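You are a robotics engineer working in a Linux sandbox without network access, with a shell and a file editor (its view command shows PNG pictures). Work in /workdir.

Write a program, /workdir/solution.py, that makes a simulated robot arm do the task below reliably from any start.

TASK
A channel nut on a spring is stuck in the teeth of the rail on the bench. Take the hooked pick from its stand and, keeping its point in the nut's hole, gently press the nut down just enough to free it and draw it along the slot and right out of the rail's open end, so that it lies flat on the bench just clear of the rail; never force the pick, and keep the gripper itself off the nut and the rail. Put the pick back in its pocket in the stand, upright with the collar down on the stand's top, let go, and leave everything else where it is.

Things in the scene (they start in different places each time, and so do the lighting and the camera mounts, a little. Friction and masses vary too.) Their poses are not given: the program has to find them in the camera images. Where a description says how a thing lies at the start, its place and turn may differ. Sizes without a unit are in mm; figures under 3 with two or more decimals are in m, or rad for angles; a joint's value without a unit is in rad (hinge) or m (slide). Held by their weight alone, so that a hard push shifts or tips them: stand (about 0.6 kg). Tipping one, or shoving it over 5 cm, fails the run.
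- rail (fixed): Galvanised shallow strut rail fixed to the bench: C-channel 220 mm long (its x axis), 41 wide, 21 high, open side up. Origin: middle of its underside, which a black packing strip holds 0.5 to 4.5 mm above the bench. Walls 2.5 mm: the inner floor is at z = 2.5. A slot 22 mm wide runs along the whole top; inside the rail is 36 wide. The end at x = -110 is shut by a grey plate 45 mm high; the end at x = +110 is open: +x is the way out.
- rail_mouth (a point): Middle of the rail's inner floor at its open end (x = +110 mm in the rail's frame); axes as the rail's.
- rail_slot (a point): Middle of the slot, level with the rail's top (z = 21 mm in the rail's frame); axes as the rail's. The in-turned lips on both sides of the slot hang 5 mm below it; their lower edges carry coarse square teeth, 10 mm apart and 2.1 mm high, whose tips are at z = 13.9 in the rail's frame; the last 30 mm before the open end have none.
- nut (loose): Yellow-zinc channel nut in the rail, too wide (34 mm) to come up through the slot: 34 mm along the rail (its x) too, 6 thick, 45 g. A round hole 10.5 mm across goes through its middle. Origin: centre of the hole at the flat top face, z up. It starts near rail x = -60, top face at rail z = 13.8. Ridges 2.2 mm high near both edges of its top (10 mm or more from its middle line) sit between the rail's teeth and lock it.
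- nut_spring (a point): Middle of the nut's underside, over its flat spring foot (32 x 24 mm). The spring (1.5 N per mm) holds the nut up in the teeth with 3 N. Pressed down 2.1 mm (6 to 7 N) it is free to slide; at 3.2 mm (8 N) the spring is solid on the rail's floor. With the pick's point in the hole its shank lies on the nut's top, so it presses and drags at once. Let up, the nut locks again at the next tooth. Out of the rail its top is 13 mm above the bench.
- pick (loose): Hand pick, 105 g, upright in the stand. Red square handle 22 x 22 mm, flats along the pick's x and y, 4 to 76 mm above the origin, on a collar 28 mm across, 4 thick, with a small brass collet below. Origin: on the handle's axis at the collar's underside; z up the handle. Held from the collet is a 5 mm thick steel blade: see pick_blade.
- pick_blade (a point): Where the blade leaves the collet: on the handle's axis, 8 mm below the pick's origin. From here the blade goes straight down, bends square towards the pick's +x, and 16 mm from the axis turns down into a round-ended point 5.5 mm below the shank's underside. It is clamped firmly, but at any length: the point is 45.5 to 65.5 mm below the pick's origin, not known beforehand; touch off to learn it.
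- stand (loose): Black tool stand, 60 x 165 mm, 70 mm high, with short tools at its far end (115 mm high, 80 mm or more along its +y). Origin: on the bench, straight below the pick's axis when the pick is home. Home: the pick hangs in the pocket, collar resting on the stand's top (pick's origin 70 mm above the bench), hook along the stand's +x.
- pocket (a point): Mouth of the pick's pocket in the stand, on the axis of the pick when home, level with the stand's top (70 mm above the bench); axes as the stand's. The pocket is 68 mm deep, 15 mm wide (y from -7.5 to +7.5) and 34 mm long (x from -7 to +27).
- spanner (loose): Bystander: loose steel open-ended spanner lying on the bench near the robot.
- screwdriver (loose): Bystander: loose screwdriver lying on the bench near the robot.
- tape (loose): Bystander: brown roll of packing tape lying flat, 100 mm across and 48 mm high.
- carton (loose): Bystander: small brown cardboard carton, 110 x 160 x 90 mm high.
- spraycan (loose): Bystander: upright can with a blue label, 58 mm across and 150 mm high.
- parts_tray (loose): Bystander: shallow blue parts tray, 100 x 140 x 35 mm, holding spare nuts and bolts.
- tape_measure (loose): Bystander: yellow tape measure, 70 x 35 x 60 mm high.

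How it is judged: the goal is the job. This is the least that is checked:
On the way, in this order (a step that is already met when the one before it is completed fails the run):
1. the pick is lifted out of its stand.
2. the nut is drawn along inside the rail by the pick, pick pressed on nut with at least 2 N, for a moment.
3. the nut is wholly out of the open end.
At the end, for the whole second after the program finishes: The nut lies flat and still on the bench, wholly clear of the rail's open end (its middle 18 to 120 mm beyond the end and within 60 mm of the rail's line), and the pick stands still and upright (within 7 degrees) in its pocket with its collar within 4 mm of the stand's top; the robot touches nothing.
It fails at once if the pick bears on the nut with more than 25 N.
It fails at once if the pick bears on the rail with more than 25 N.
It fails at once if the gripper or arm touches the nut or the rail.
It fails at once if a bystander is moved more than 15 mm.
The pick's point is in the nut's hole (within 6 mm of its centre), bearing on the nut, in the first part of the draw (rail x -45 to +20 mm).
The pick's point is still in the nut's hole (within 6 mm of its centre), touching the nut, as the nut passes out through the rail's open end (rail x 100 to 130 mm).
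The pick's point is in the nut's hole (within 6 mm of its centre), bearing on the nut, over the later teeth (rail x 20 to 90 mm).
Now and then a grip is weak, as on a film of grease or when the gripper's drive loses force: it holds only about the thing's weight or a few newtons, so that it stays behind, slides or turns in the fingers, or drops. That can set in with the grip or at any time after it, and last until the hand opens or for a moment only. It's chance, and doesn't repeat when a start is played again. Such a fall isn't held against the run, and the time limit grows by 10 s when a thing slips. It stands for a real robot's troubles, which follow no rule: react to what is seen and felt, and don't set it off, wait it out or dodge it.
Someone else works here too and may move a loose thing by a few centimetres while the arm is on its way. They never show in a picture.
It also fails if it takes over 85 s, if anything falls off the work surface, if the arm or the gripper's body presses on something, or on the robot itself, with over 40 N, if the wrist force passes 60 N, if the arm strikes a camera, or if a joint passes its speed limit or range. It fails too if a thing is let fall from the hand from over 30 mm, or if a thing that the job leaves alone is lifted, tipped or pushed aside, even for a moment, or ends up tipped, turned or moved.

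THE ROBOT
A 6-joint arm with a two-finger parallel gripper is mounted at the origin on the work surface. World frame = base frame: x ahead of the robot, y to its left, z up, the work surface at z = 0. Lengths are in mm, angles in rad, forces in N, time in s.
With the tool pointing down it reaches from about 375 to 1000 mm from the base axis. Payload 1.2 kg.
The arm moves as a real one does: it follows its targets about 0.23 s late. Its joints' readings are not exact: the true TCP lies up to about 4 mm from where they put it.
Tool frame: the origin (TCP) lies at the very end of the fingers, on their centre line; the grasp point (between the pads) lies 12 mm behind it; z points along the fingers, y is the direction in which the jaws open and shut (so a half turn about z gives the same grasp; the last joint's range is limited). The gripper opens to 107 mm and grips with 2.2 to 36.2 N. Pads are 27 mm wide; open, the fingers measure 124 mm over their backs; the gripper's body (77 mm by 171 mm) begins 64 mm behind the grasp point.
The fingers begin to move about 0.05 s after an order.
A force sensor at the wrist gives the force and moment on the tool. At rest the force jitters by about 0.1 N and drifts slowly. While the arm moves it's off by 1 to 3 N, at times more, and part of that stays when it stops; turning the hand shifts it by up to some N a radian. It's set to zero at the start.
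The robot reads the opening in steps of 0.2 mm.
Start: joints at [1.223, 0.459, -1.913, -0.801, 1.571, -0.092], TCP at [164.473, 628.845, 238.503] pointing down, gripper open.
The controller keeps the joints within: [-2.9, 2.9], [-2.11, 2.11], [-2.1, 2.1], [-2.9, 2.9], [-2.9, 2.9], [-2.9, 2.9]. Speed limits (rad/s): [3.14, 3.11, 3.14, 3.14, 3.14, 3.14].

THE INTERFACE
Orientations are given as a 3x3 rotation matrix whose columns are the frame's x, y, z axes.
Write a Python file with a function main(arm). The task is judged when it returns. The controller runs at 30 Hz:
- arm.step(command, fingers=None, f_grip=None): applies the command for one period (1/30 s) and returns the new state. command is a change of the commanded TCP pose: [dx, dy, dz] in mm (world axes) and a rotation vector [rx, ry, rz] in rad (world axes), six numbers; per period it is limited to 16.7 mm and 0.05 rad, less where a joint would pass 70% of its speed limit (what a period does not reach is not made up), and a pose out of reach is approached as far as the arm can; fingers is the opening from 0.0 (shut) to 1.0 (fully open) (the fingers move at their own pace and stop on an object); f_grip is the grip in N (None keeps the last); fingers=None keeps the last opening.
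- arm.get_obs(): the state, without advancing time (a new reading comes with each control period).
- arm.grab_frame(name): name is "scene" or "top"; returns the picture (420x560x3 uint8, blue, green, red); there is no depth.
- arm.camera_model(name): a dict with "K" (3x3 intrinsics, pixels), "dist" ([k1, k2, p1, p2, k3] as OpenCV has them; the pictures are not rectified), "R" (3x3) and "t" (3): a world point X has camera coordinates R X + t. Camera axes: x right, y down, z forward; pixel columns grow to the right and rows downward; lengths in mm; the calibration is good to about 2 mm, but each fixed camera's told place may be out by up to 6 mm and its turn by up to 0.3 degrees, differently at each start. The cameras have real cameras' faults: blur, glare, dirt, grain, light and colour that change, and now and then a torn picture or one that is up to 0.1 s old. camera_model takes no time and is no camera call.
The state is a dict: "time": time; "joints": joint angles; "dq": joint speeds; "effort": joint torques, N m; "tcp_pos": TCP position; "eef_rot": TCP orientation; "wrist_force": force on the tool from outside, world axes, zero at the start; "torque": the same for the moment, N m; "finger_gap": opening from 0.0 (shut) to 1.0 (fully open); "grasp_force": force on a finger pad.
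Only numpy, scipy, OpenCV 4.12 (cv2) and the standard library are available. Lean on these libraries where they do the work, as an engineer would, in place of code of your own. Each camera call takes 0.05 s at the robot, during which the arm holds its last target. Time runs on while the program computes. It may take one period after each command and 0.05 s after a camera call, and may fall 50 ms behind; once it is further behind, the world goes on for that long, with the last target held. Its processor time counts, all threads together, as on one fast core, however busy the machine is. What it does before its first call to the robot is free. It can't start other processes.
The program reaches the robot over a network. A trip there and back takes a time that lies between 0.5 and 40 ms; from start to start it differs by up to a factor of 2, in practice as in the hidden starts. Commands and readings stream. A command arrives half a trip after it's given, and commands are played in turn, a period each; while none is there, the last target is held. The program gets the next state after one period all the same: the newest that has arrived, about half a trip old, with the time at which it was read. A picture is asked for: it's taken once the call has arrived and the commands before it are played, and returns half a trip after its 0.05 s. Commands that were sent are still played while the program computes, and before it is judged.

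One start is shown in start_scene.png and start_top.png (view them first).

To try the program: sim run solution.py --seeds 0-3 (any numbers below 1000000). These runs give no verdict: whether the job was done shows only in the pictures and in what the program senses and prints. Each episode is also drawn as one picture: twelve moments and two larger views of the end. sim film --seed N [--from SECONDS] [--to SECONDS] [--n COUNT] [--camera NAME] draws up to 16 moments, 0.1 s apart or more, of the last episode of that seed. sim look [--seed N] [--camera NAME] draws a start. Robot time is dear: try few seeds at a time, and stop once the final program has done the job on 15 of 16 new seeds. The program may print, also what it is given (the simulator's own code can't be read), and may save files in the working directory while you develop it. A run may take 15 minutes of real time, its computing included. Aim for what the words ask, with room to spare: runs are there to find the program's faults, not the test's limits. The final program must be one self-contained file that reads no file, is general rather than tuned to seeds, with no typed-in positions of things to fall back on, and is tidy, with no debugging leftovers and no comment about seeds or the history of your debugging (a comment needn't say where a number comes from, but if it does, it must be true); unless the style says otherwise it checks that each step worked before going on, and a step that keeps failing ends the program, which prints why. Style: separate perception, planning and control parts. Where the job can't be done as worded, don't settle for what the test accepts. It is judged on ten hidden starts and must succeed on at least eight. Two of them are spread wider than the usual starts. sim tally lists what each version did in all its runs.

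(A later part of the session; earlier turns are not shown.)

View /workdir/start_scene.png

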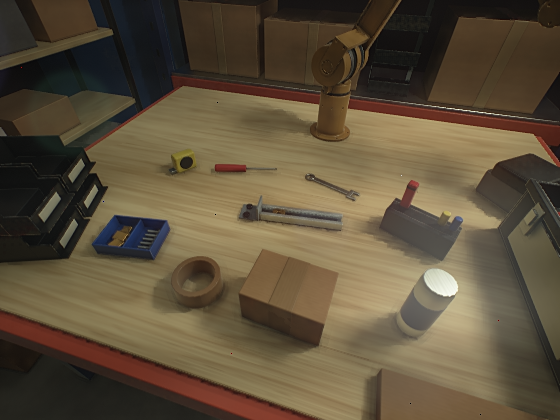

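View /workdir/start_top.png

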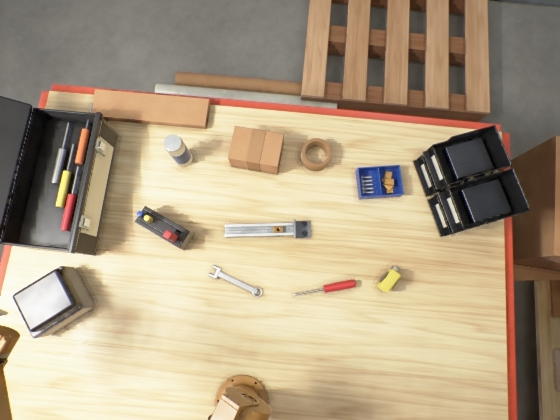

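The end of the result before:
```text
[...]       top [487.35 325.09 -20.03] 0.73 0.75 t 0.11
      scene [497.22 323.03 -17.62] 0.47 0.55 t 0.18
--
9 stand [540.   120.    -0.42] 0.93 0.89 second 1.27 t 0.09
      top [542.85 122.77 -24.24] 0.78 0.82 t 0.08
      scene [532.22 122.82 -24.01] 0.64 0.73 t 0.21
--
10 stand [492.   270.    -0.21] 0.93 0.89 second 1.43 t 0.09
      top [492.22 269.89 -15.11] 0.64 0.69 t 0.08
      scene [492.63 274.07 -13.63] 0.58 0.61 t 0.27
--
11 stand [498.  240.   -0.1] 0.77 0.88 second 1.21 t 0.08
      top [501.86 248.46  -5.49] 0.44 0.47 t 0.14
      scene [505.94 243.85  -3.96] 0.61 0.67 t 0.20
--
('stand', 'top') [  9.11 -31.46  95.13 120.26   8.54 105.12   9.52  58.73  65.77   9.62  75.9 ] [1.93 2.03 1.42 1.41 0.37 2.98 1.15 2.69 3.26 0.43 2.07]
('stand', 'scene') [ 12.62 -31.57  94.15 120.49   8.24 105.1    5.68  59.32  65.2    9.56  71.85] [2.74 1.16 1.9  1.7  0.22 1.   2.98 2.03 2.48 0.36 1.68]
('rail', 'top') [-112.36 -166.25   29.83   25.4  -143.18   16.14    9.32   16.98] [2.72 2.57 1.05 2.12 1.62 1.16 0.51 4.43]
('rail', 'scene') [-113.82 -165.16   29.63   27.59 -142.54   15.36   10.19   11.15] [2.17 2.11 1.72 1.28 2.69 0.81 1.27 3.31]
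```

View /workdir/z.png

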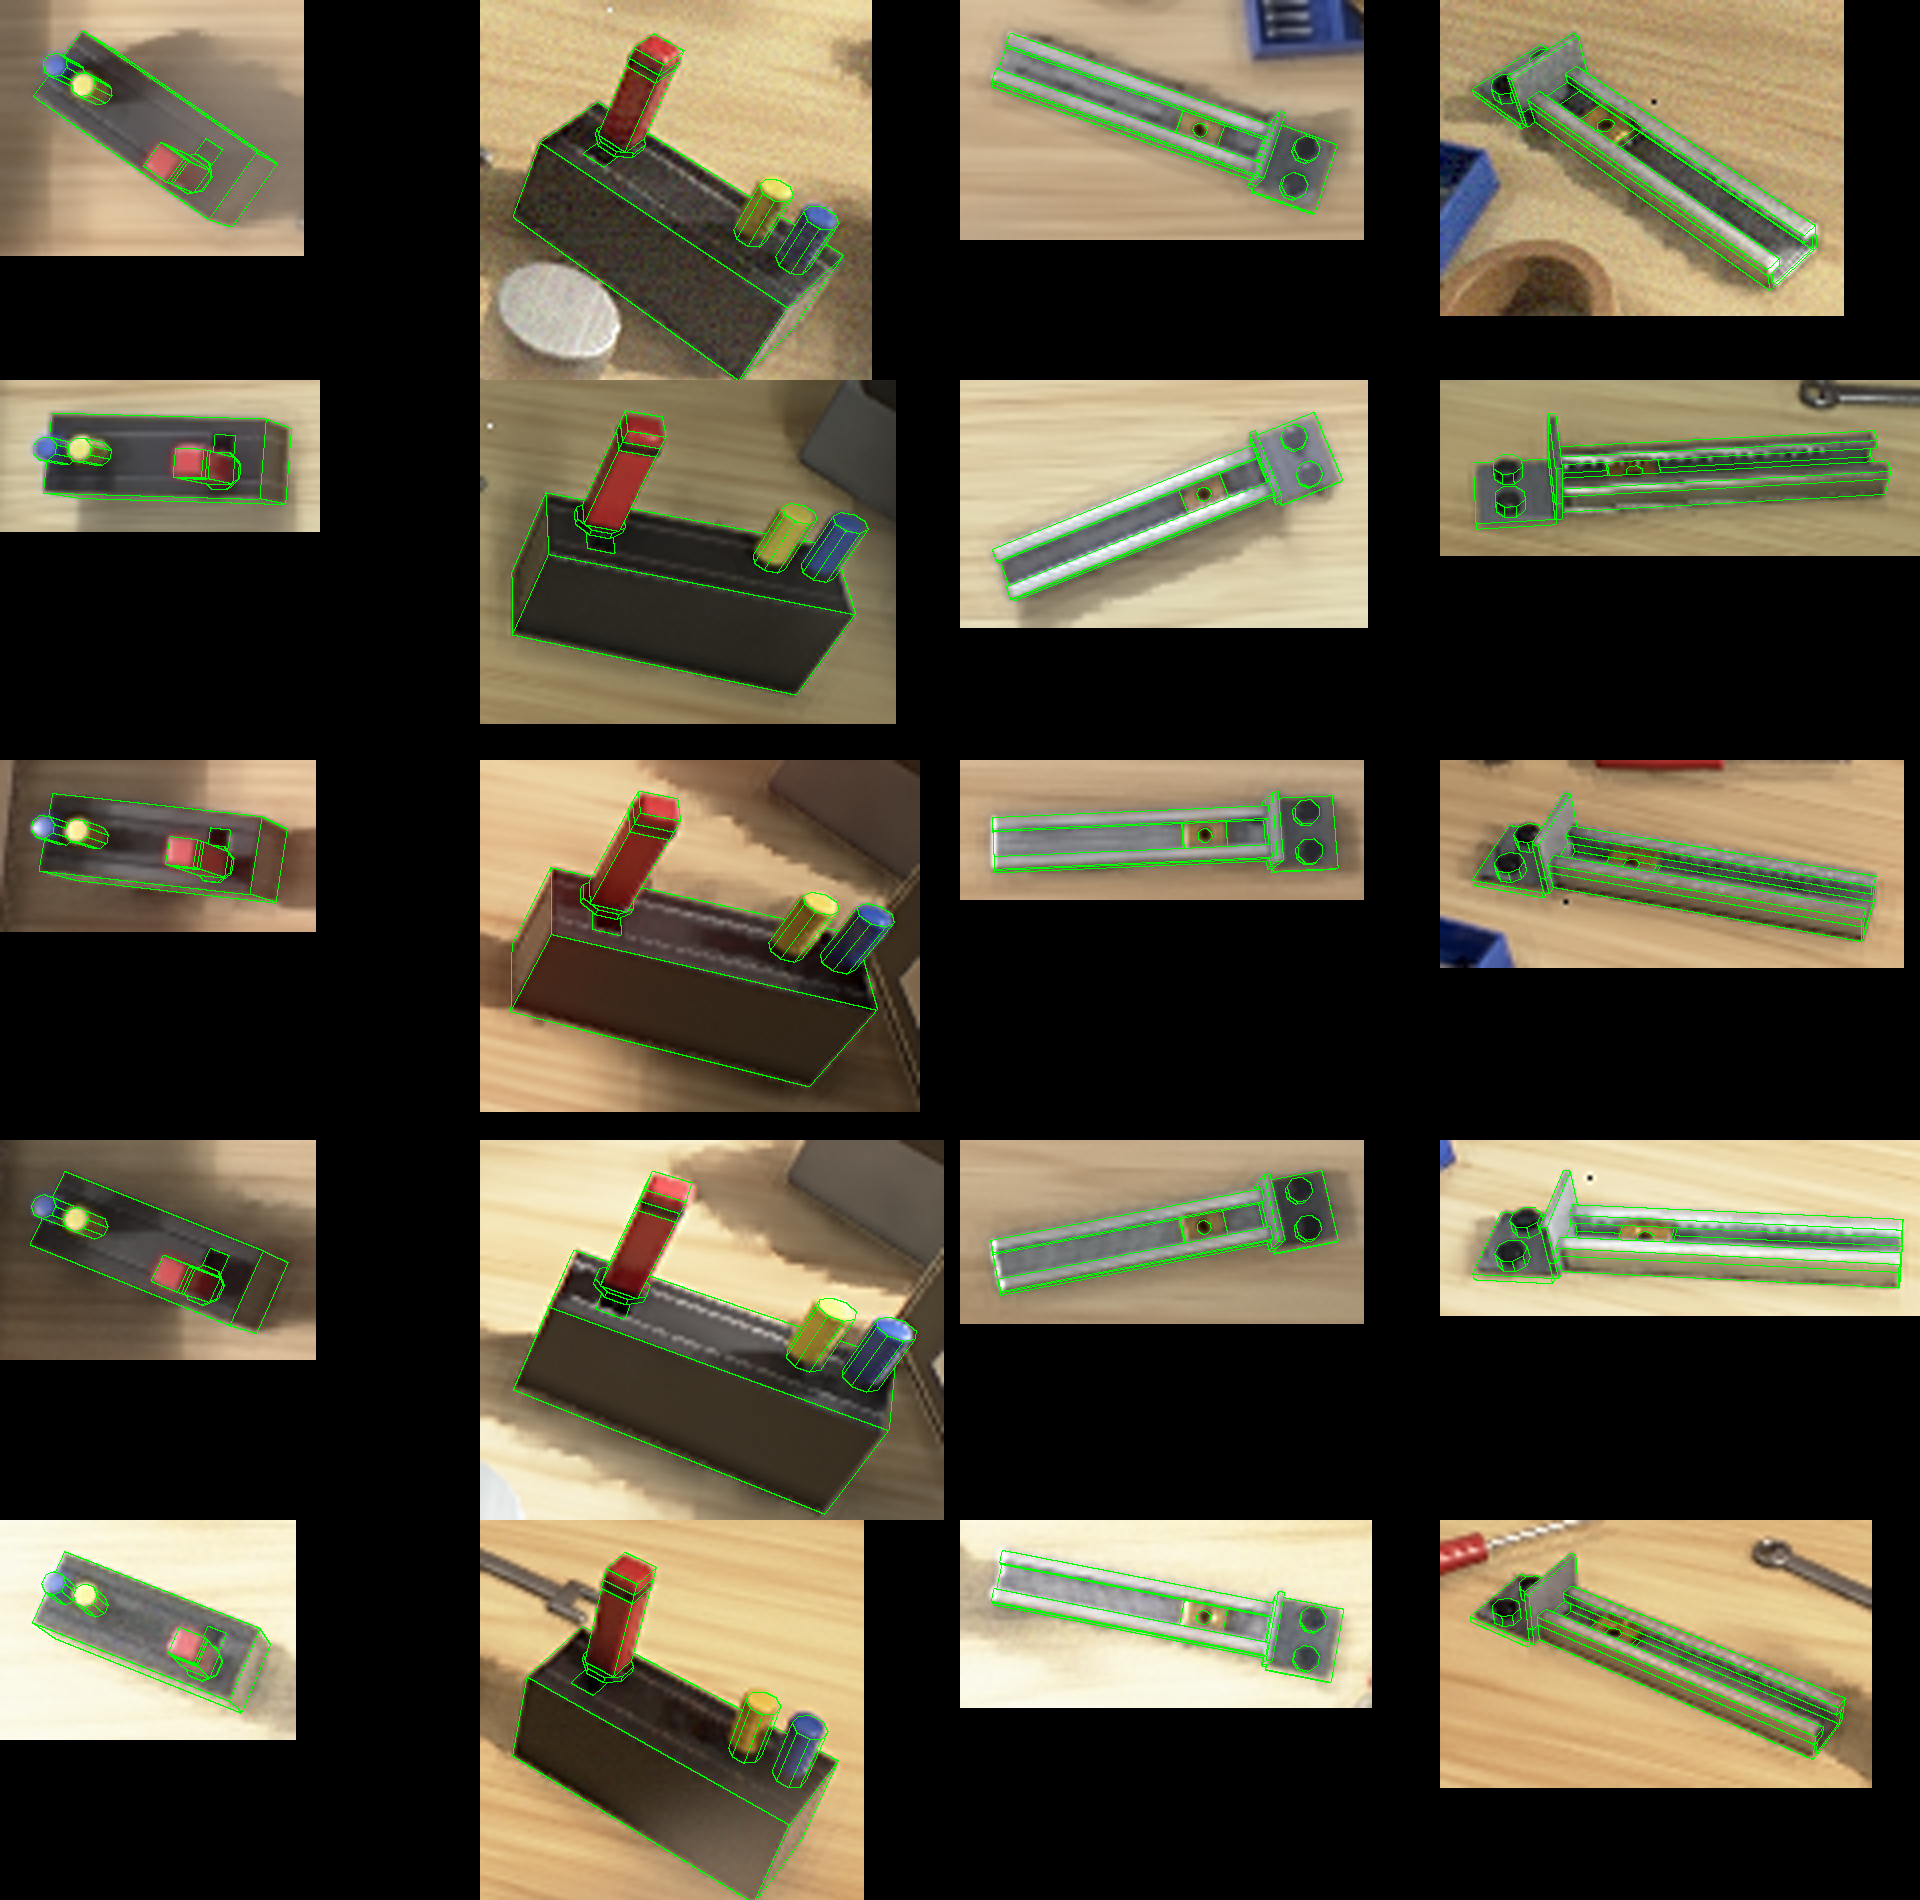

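```bash
cd /workdir; cat perc.py > e1.py; cat >> e1.py <<'E'
import pickle
def main(arm):
    LOG=[];PIC={}
    try: run(arm,LOG,PIC)
    finally: pickle.dump((LOG,PIC),open('data/e1.pkl','wb'))
def run(arm,LOG,PIC):
    C={n:Camera(arm.camera_model(n)) for n in ('top','scene')}
    PIC['m']={n:arm.camera_model(n) for n in C}
    def pics(tag):
        I={n:np.median([arm.grab_frame(n) for _ in range(3)],0).astype(np.float32) for n in C};PIC[tag]=(I,arm.get_obs());return I
    I=pics('start')
    xs=np.arange(330,900,6.);ys=np.arange(-450,560,6.);yaws=np.radians(np.arange(-180,180,6.))
    P={}
    for name,marks in (('stand',STAND_MARKS+HANDLE_MARKS),('rail',RAIL_MARKS)):
        T=sum(search(C[n],I[n],marks,xs,ys,yaws) for n in C);k,i,j=np.unravel_index(T.argmax(),T.shape);p=[xs[i],ys[j],yaws[k]];r=[]
        for n in C:
            l=local(C[n],I[n],marks,p)
            r.append((fit_shape(C[n],I[n],stand_shape,l,[1,1,.012]) if name=='stand' else fit_shape(C[n],I[n],rail_shape,l+[nutx(C[n],I[n],l)],[1,1,.01,1.5]))[0])
        P[name]=np.mean(r,0);P[name][2]=r[0][2];print(name,r)
    o=arm.get_obs();S=dict(p=o['tcp_pos'].copy(),R=o['eef_rot'].copy(),o=o,tag='')
    S['yaw']=math.atan2(-o['eef_rot'][1,1],-o['eef_rot'][0,1])
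    def step(p,yaw=None,**k):
        if yaw is not None:S['yaw']=yaw
        R=rot_z(S['yaw'])@np.array([[0,-1,0],[-1,0,0],[0,0,-1.]])
        o=arm.step(np.r_[p-S['p'],Rotation.from_matrix(R@S['R'].T).as_rotvec()],**k);S.update(p=np.array(p,float),R=R,o=o)
        LOG.append(dict(o,cmd=S['p'],tag=S['tag']));return o
    def move(p,yaw=None,T=1):
        p0,y0=S['p'],S['yaw'];yaw=y0 if yaw is None else yaw;n=int(T*30)
        for i in range(1,n+1):
            s=(1-math.cos(math.pi*i/n))/2;step(p0+s*(p-p0),y0+s*(yaw-y0))
    def wait(T,**k):
        for i in range(int(T*30)):step(S['p'],**k)
    def touch(d,v,lim,F=2):
        wait(.5);f0=S['o']['wrist_force']
        for i in range(int(lim/v*30)):
            o=step(S['p']+d*v/30)
            if -(o['wrist_force']-f0)@d>F:break
        print(S['tag'],o['tcp_pos'],S['p']);wait(.6)
    st=P['stand'];ra=P['rail']
    S['tag']='go';step(S['p'],fingers=.55);move(np.r_[st[:2],170],st[2],3.6);wait(.6);pics('hover')
    S['tag']='down';move(np.r_[st[:2],82],T=1.2);wait(.6);pics('down')
    S['tag']='close';wait(1.3,fingers=0,f_grip=36);pics('closed')
    S['tag']='lift';move(np.r_[st[:2],190],T=1.5);wait(.6);pics('lift')
    Rr=rot_z(ra[2]);W=lambda x,y,z:Rr@[x-16,y,z]+[ra[0],ra[1],0]
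    S['tag']='carry';move(W(0,0,112),ra[2],2.5);wait(.6);pics('over')
    S['tag']='floor';touch(-UP,6,60);pics('floor');move(S['p']+UP*15,T=.6)
    c=S['p'].copy()
    S['tag']='left';touch(Rr[:,1],5,20,1.5);move(c,T=.5)
    S['tag']='right';touch(-Rr[:,1],5,20,1.5);move(c,T=.5)
    S['tag']='free';move(c+UP*20,T=.5);touch(Rr[:,0],15,60,10)
E
sim run e1.py --seeds 1
```

```text
seed 1: ran (45.71 s, 1.18 s of it while the program computed)
  peaks (forces smoothed over 0.04 s; joint_speed as a share of its limit): {'wrist_N': 1.02, 'joint_speed': 0.46}
  printed:
    stand [array([ 4.36147546e+02,  3.13243027e+02, -6.65231501e-02]), array([ 4.45334918e+02,  3.02979969e+02, -4.84825632e-02])]
    rail [array([461.82873773,  48.38108189,   1.91371109, -59.80379821]), array([470.4909979 ,  39.39181776,   1.91295087, -58.7428558 ])]
    floor [598.27739376 115.23189807 108.13055654] [471.53960506  28.8179918   52.        ]
    left [593.97541001 111.96308723 124.22857038] [452.70403253  22.09332025  67.        ]
    right [629.12424016 124.69502896 123.64188327] [490.37517758  35.54266336  67.        ]
    free [592.2280386  171.78904543 143.63241059] [451.36559039  85.32470939  87.        ]
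seed 1 drawn, picture: /workdir/pics/film_13_1.png
1 run
```

```bash
cd /workdir; python3 -c "
import pickle,numpy as np
np.set_printoptions(precision=2,suppress=True,linewidth=200)
L,P=pickle.load(open('data/e1.pkl','rb'))
for o in L[:380:8]:print(o['tag'],'%.2f'%o['time'],o['cmd'],o['tcp_pos'],o['joints'],o['wrist_force'],o['eef_rot'][:,2])
"
```

View /workdir/pics/film_13_1.png

```text
go 1.46 [164.37 628.53 237.84] [164.39 628.54 237.86] [ 1.22  0.46 -1.91 -0.8   1.57 -0.09] [0.11 0.18 0.08] [-0. -0. -1.]
go 1.73 [168.1  624.22 236.93] [164.73 628.22 237.68] [ 1.22  0.46 -1.92 -0.8   1.57 -0.09] [-0.22  0.05 -0.08] [-0. -0. -1.]
go 1.99 [179.07 611.49 234.24] [170.38 621.86 236.79] [ 1.21  0.45 -1.93 -0.81  1.57 -0.04] [-0.37  0.28  0.03] [ 0.  0. -1.]
go 2.26 [196.7  591.05 229.91] [182.74 607.71 233.93] [ 1.18  0.44 -1.96 -0.83  1.57  0.06] [-0.13  0.44  0.09] [ 0.  0. -1.]
go 2.52 [220.04 563.99 224.18] [201.46 586.19 229.41] [ 1.14  0.43 -2.   -0.86  1.57  0.22] [-1.58  0.1   0.53] [ 0.  0. -1.]
go 2.79 [247.82 531.78 217.36] [225.7  558.28 223.51] [ 1.09  0.42 -2.05 -0.9   1.57  0.42] [-2.54 -0.54  0.74] [ 0.  0. -1.]
go 3.06 [278.56 496.14 209.81] [255.73 529.25 218.37] [ 1.02  0.4  -2.09 -0.93  1.57  0.66] [-3.86 -1.08 -0.37] [-0. -0. -1.]
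go 3.33 [310.59 459.01 201.95] [293.48 505.55 216.76] [ 0.94  0.4  -2.1  -0.92  1.57  0.91] [-4.94  0.6  -0.35] [-0.   -0.01 -1.  ]
go 3.59 [342.19 422.37 194.19] [332.5  479.45 215.19] [ 0.86  0.41 -2.1  -0.92  1.57  1.17] [-5.64  1.18 -0.97] [-0.01 -0.01 -1.  ]
go 3.86 [371.65 388.22 186.96] [369.62 451.02 211.32] [ 0.78  0.41 -2.1  -0.92  1.58  1.42] [-6.35  2.51 -0.33] [-0.02 -0.01 -1.  ]
go 4.12 [397.38 358.38 180.64] [403.07 422.82 206.96] [ 0.7   0.42 -2.1  -0.92  1.58  1.65] [-6.38  3.21  0.14] [-0.03 -0.01 -1.  ]
go 4.39 [418.01 334.47 175.58] [430.97 397.02 202.49] [ 0.63  0.43 -2.1  -0.93  1.59  1.85] [-6.03  4.31  0.96] [-0.03  0.   -1.  ]
go 4.66 [432.41 317.77 172.05] [452.3  375.91 198.72] [ 0.58  0.44 -2.1  -0.95  1.59  2.  ] [-5.06  4.89 -0.18] [-0.03  0.01 -1.  ]
go 4.92 [439.81 309.19 170.23] [466.17 361.21 195.83] [ 0.55  0.45 -2.1  -0.96  1.6   2.11] [-5.47  5.69 -0.26] [-0.03  0.01 -1.  ]
go 5.19 [440.74 308.11 170.  ] [472.21 354.51 193.73] [ 0.53  0.45 -2.1  -0.96  1.6   2.16] [-5.18  5.83  0.54] [-0.03  0.01 -1.  ]
go 5.46 [440.74 308.11 170.  ] [473.16 353.47 193.22] [ 0.53  0.45 -2.1  -0.96  1.6   2.16] [-5.15  5.93  0.14] [-0.03  0.01 -1.  ]
down 6.03 [440.74 308.11 169.33] [473.35 353.2  193.08] [ 0.53  0.45 -2.1  -0.96  1.6   2.17] [-5.41  5.79  0.37] [-0.03  0.01 -1.  ]
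down 6.30 [440.74 308.11 154.28] [474.32 353.75 190.06] [ 0.53  0.46 -2.1  -0.97  1.6   2.17] [-5.19  5.91  0.12] [-0.03  0.01 -1.  ]
down 6.57 [440.74 308.11 126.  ] [478.01 356.03 172.77] [ 0.53  0.5  -2.1  -1.    1.6   2.17] [-5.21  6.24  0.29] [-0.04  0.01 -1.  ]
down 6.83 [440.74 308.11  97.72] [482.47 359.65 145.83] [ 0.53  0.56 -2.1  -1.06  1.6   2.17] [-5.31  6.15 -0.68] [-0.04  0.01 -1.  ]
down 7.10 [440.74 308.11  82.67] [485.75 362.19 121.41] [ 0.53  0.61 -2.1  -1.11  1.6   2.17] [-5.4   6.03  0.12] [-0.04  0.01 -1.  ]
down 7.37 [440.74 308.11  82.  ] [487.07 363.15 110.91] [ 0.53  0.63 -2.1  -1.13  1.6   2.17] [-5.35  5.81  0.38] [-0.04  0.01 -1.  ]
down 7.63 [440.74 308.11  82.  ] [487.4  363.39 109.88] [ 0.53  0.64 -2.1  -1.13  1.6   2.17] [-5.17  6.14  0.18] [-0.04  0.01 -1.  ]
close 8.22 [440.74 308.11  82.  ] [487.34 363.33 109.27] [ 0.53  0.64 -2.1  -1.13  1.6   2.17] [-5.04  6.02  0.17] [-0.04  0.01 -1.  ]
close 8.48 [440.74 308.11  82.  ] [487.32 363.32 109.25] [ 0.53  0.64 -2.1  -1.13  1.6   2.17] [-5.    5.81  0.23] [-0.04  0.01 -1.  ]
close 8.75 [440.74 308.11  82.  ] [487.31 363.34 109.23] [ 0.53  0.64 -2.1  -1.13  1.6   2.17] [-4.98  5.84  0.49] [-0.04  0.01 -1.  ]
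close 9.02 [440.74 308.11  82.  ] [487.32 363.31 109.24] [ 0.53  0.64 -2.1  -1.13  1.6   2.17] [-5.    5.92  0.35] [-0.04  0.01 -1.  ]
close 9.28 [440.74 308.11  82.  ] [487.32 363.31 109.23] [ 0.53  0.64 -2.1  -1.13  1.6   2.17] [-4.96  6.06  0.33] [-0.04  0.01 -1.  ]
lift 9.87 [440.74 308.11  85.26] [487.32 363.34 109.24] [ 0.53  0.64 -2.1  -1.13  1.6   2.17] [-5.03  5.74  0.31] [-0.04  0.01 -1.  ]
lift 10.13 [440.74 308.11 102.75] [485.64 362.35 114.47] [ 0.53  0.62 -2.1  -1.11  1.6   2.17] [-4.89  5.87  0.19] [-0.05  0.   -1.  ]
lift 10.40 [440.74 308.11 130.36] [481.13 359.68 131.91] [ 0.53  0.58 -2.1  -1.07  1.6   2.17] [-4.74  6.09 -0.11] [-0.05  0.   -1.  ]
lift 10.67 [440.74 308.11 159.67] [480.06 359.05 158.58] [ 0.53  0.53 -2.08 -0.99  1.6   2.17] [-5.31  6.09  0.27] [-0.06 -0.   -1.  ]
lift 10.93 [440.74 308.11 181.79] [484.72 361.79 189.44] [ 0.53  0.48 -2.05 -0.92  1.6   2.17] [-5.06  5.97  0.51] [-0.05  0.   -1.  ]
lift 11.20 [440.74 308.11 190.  ] [485.69 362.36 209.23] [ 0.53  0.45 -2.03 -0.87  1.6   2.17] [-5.12  5.91  0.48] [-0.05  0.01 -1.  ]
lift 11.47 [440.74 308.11 190.  ] [485.77 362.42 215.22] [ 0.53  0.44 -2.03 -0.86  1.6   2.17] [-4.67  5.88  0.05] [-0.05  0.01 -1.  ]
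lift 11.73 [440.74 308.11 190.  ] [485.84 362.46 216.01] [ 0.53  0.43 -2.03 -0.85  1.6   2.17] [-4.98  5.82 -0.16] [-0.05  0.01 -1.  ]
carry 12.31 [441.23 303.72 188.77] [485.91 362.47 216.42] [ 0.53  0.43 -2.03 -0.85  1.6   2.16] [-5.01  6.01  0.04] [-0.05  0.01 -1.  ]
carry 12.57 [443.31 284.78 183.48] [486.76 354.51 214.18] [ 0.52  0.43 -2.04 -0.86  1.6   2.1 ] [-5.18  6.22  0.63] [-0.05  0.   -1.  ]
carry 12.84 [446.83 252.9  174.58] [489.27 333.13 208.21] [ 0.49  0.43 -2.07 -0.88  1.59  1.91] [-5.31  5.84  0.43] [-0.04 -0.   -1.  ]
carry 13.11 [451.38 211.62 163.05] [496.93 301.92 201.35] [ 0.44  0.43 -2.1  -0.91  1.58  1.63] [-6.11  5.38  0.73] [-0.04 -0.02 -1.  ]
carry 13.38 [456.46 165.54 150.18] [514.83 267.15 195.61] [ 0.38  0.44 -2.1  -0.91  1.56  1.27] [-6.1   4.21  0.38] [-0.04 -0.03 -1.  ]
carry 13.64 [461.51 119.79 137.41] [535.01 228.46 188.72] [ 0.31  0.45 -2.1  -0.93  1.53  0.88] [-5.62  2.26 -0.28] [-0.04 -0.05 -1.  ]
carry 13.91 [465.96  79.45 126.14] [554.34 189.64 181.36] [ 0.25  0.47 -2.1  -0.95  1.51  0.5 ] [-4.93  0.73  0.2 ] [-0.03 -0.07 -1.  ]
carry 14.18 [469.31  49.02 117.64] [570.49 155.21 174.51] [ 0.19  0.49 -2.1  -0.99  1.5   0.17] [-3.97  0.43  1.26] [-0.02 -0.08 -1.  ]
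carry 14.44 [471.2   31.87 112.85] [581.76 129.55 169.17] [ 0.15  0.51 -2.1  -1.02  1.49 -0.07] [-4.32  0.19 -0.35] [-0.01 -0.09 -1.  ]
carry 14.71 [471.54  28.82 112.  ] [587.42 116.17 166.38] [ 0.13  0.52 -2.1  -1.03  1.48 -0.19] [-3.51 -0.18  0.36] [-0.   -0.09 -1.  ]
carry 14.97 [471.54  28.82 112.  ] [588.57 113.55 165.35] [ 0.12  0.52 -2.1  -1.04  1.48 -0.22] [-3.56 -0.21  0.51] [-0.   -0.09 -1.  ]
floor 15.56 [471.54  28.82 112.  ] [588.73 113.05 164.93] [ 0.12  0.52 -2.1  -1.04  1.48 -0.22] [-3.69 -0.43  0.35] [-0.   -0.09 -1.  ]
```

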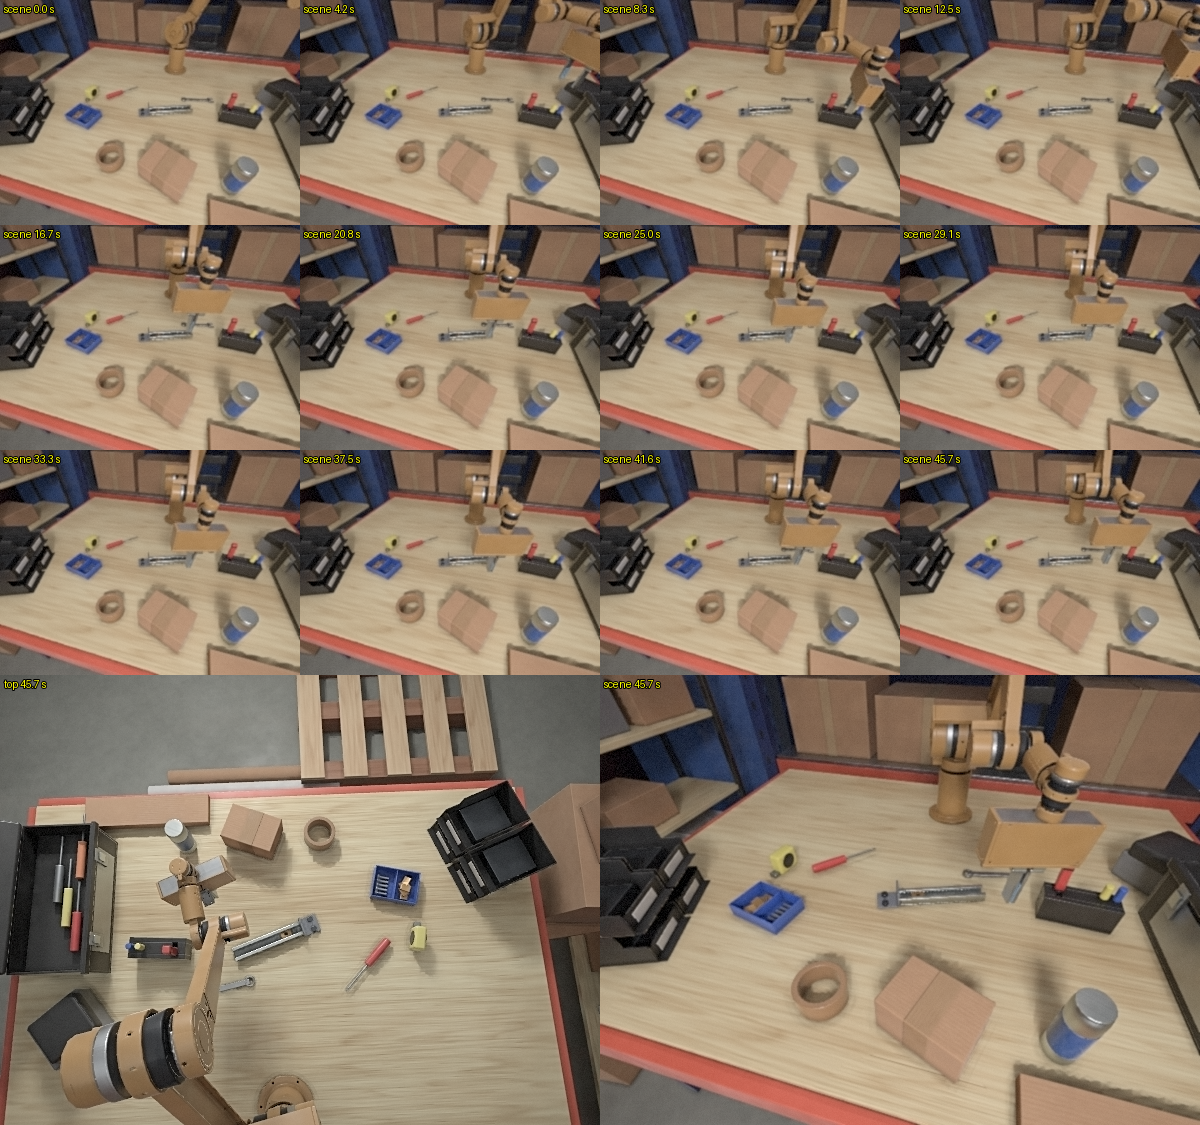

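```bash
cd /workdir; cat > k.py <<'E'
import pickle,numpy as np,itertools
from scipy.spatial.transform import Rotation as Ro
np.set_printoptions(precision=3,suppress=True,linewidth=200)
L,P=pickle.load(open('data/e1.pkl','rb'));L=L[::4]
Q=np.array([o['joints'] for o in L]);X=np.array([o['tcp_pos'] for o in L]);R=np.array([o['eef_rot'] for o in L])
r=lambda a,t:Ro.from_euler(a,t).as_matrix()
for s5,s6 in itertools.product((1,-1),(1,-1)):
    R1=r('z',Q[:,0]);R2=R1@r('y',Q[:,1]);R3=R2@r('y',-Q[:,2]);R4=R3@r('y',Q[:,3]);R5=R4@r('z',s5*(Q[:,4]-np.pi/2));R6=R5@r('x',s6*Q[:,5])
    T=R6.transpose(0,2,1)@R
    print(s5,s6,T.std(0).max(),T.mean(0).ravel())
    for cols in ([R1[:,:,2],R1[:,:,1],R2[:,:,2],R3[:,:,2],R4[:,:,2],R5[:,:,0]],[R1[:,:,2],R1[:,:,1],R2[:,:,2],R3[:,:,2],R4[:,:,2],R5[:,:,0],R1[:,:,0],R2[:,:,0],R3[:,:,0],R4[:,:,0],R6[:,:,1],R6[:,:,2]]):
        A=np.stack(cols,-1).reshape(-1,len(cols));p=np.linalg.lstsq(A,X.ravel(),rcond=None)[0];print('   ',p,np.abs(A@p-X.ravel()).max())
import cv2
cv2.imwrite('z.png',cv2.resize(np.vstack([np.hstack([P[t][0][n] for n in('top','scene')]) for t in ('down','floor')]).astype(np.uint8),None,fx=1.7,fy=1.7,interpolation=cv2.INTER_CUBIC))
E
python3 k.py
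```

View /workdir/z.png

```text
1 1 2.326932416771083e-16 [-0. -0.  1.  0. -1. -0.  1.  0. -0.]
    [263.58  59.96 518.4  379.15 153.79 217.79] 7.958078640513122e-13
    [263.58  59.96 518.4  379.15 153.79 217.79  -0.    -0.     0.     0.    -0.    -0.  ] 7.389644451905042e-13
1 -1 0.5913633015094443 [-0.    -0.     1.     0.41  -0.592 -0.     0.592  0.41   0.   ]
    [263.58  59.96 518.4  379.15 153.79 217.79] 7.958078640513122e-13
    [263.58  59.96 518.4  379.15 153.79 217.79  -0.     0.    -0.    -0.     0.    -0.  ] 9.094947017729282e-13
-1 1 0.06653290519448758 [ 0.033 -0.129  0.989 -0.002 -0.989 -0.129  0.999  0.002 -0.033]
    [-137.729   58.664  502.169  375.914  153.364 -195.65 ] 12.831815358650488
    [ 264.205   59.944  514.988  378.829  166.389 -217.778   -5.731   -5.861   -0.083  435.239    0.023   -0.003] 1.4403320525718044
-1 -1 0.5912737589201502 [ 0.033 -0.129  0.989  0.407 -0.581 -0.129  0.592  0.407  0.033]
    [-137.729   58.664  502.169  375.914  153.364 -195.65 ] 12.831815358650488
    [ 263.114   59.938  514.535  378.655  166.43  -217.859   -5.795   -5.601   -0.182  433.908    0.037    0.013] 1.442211257220535
```

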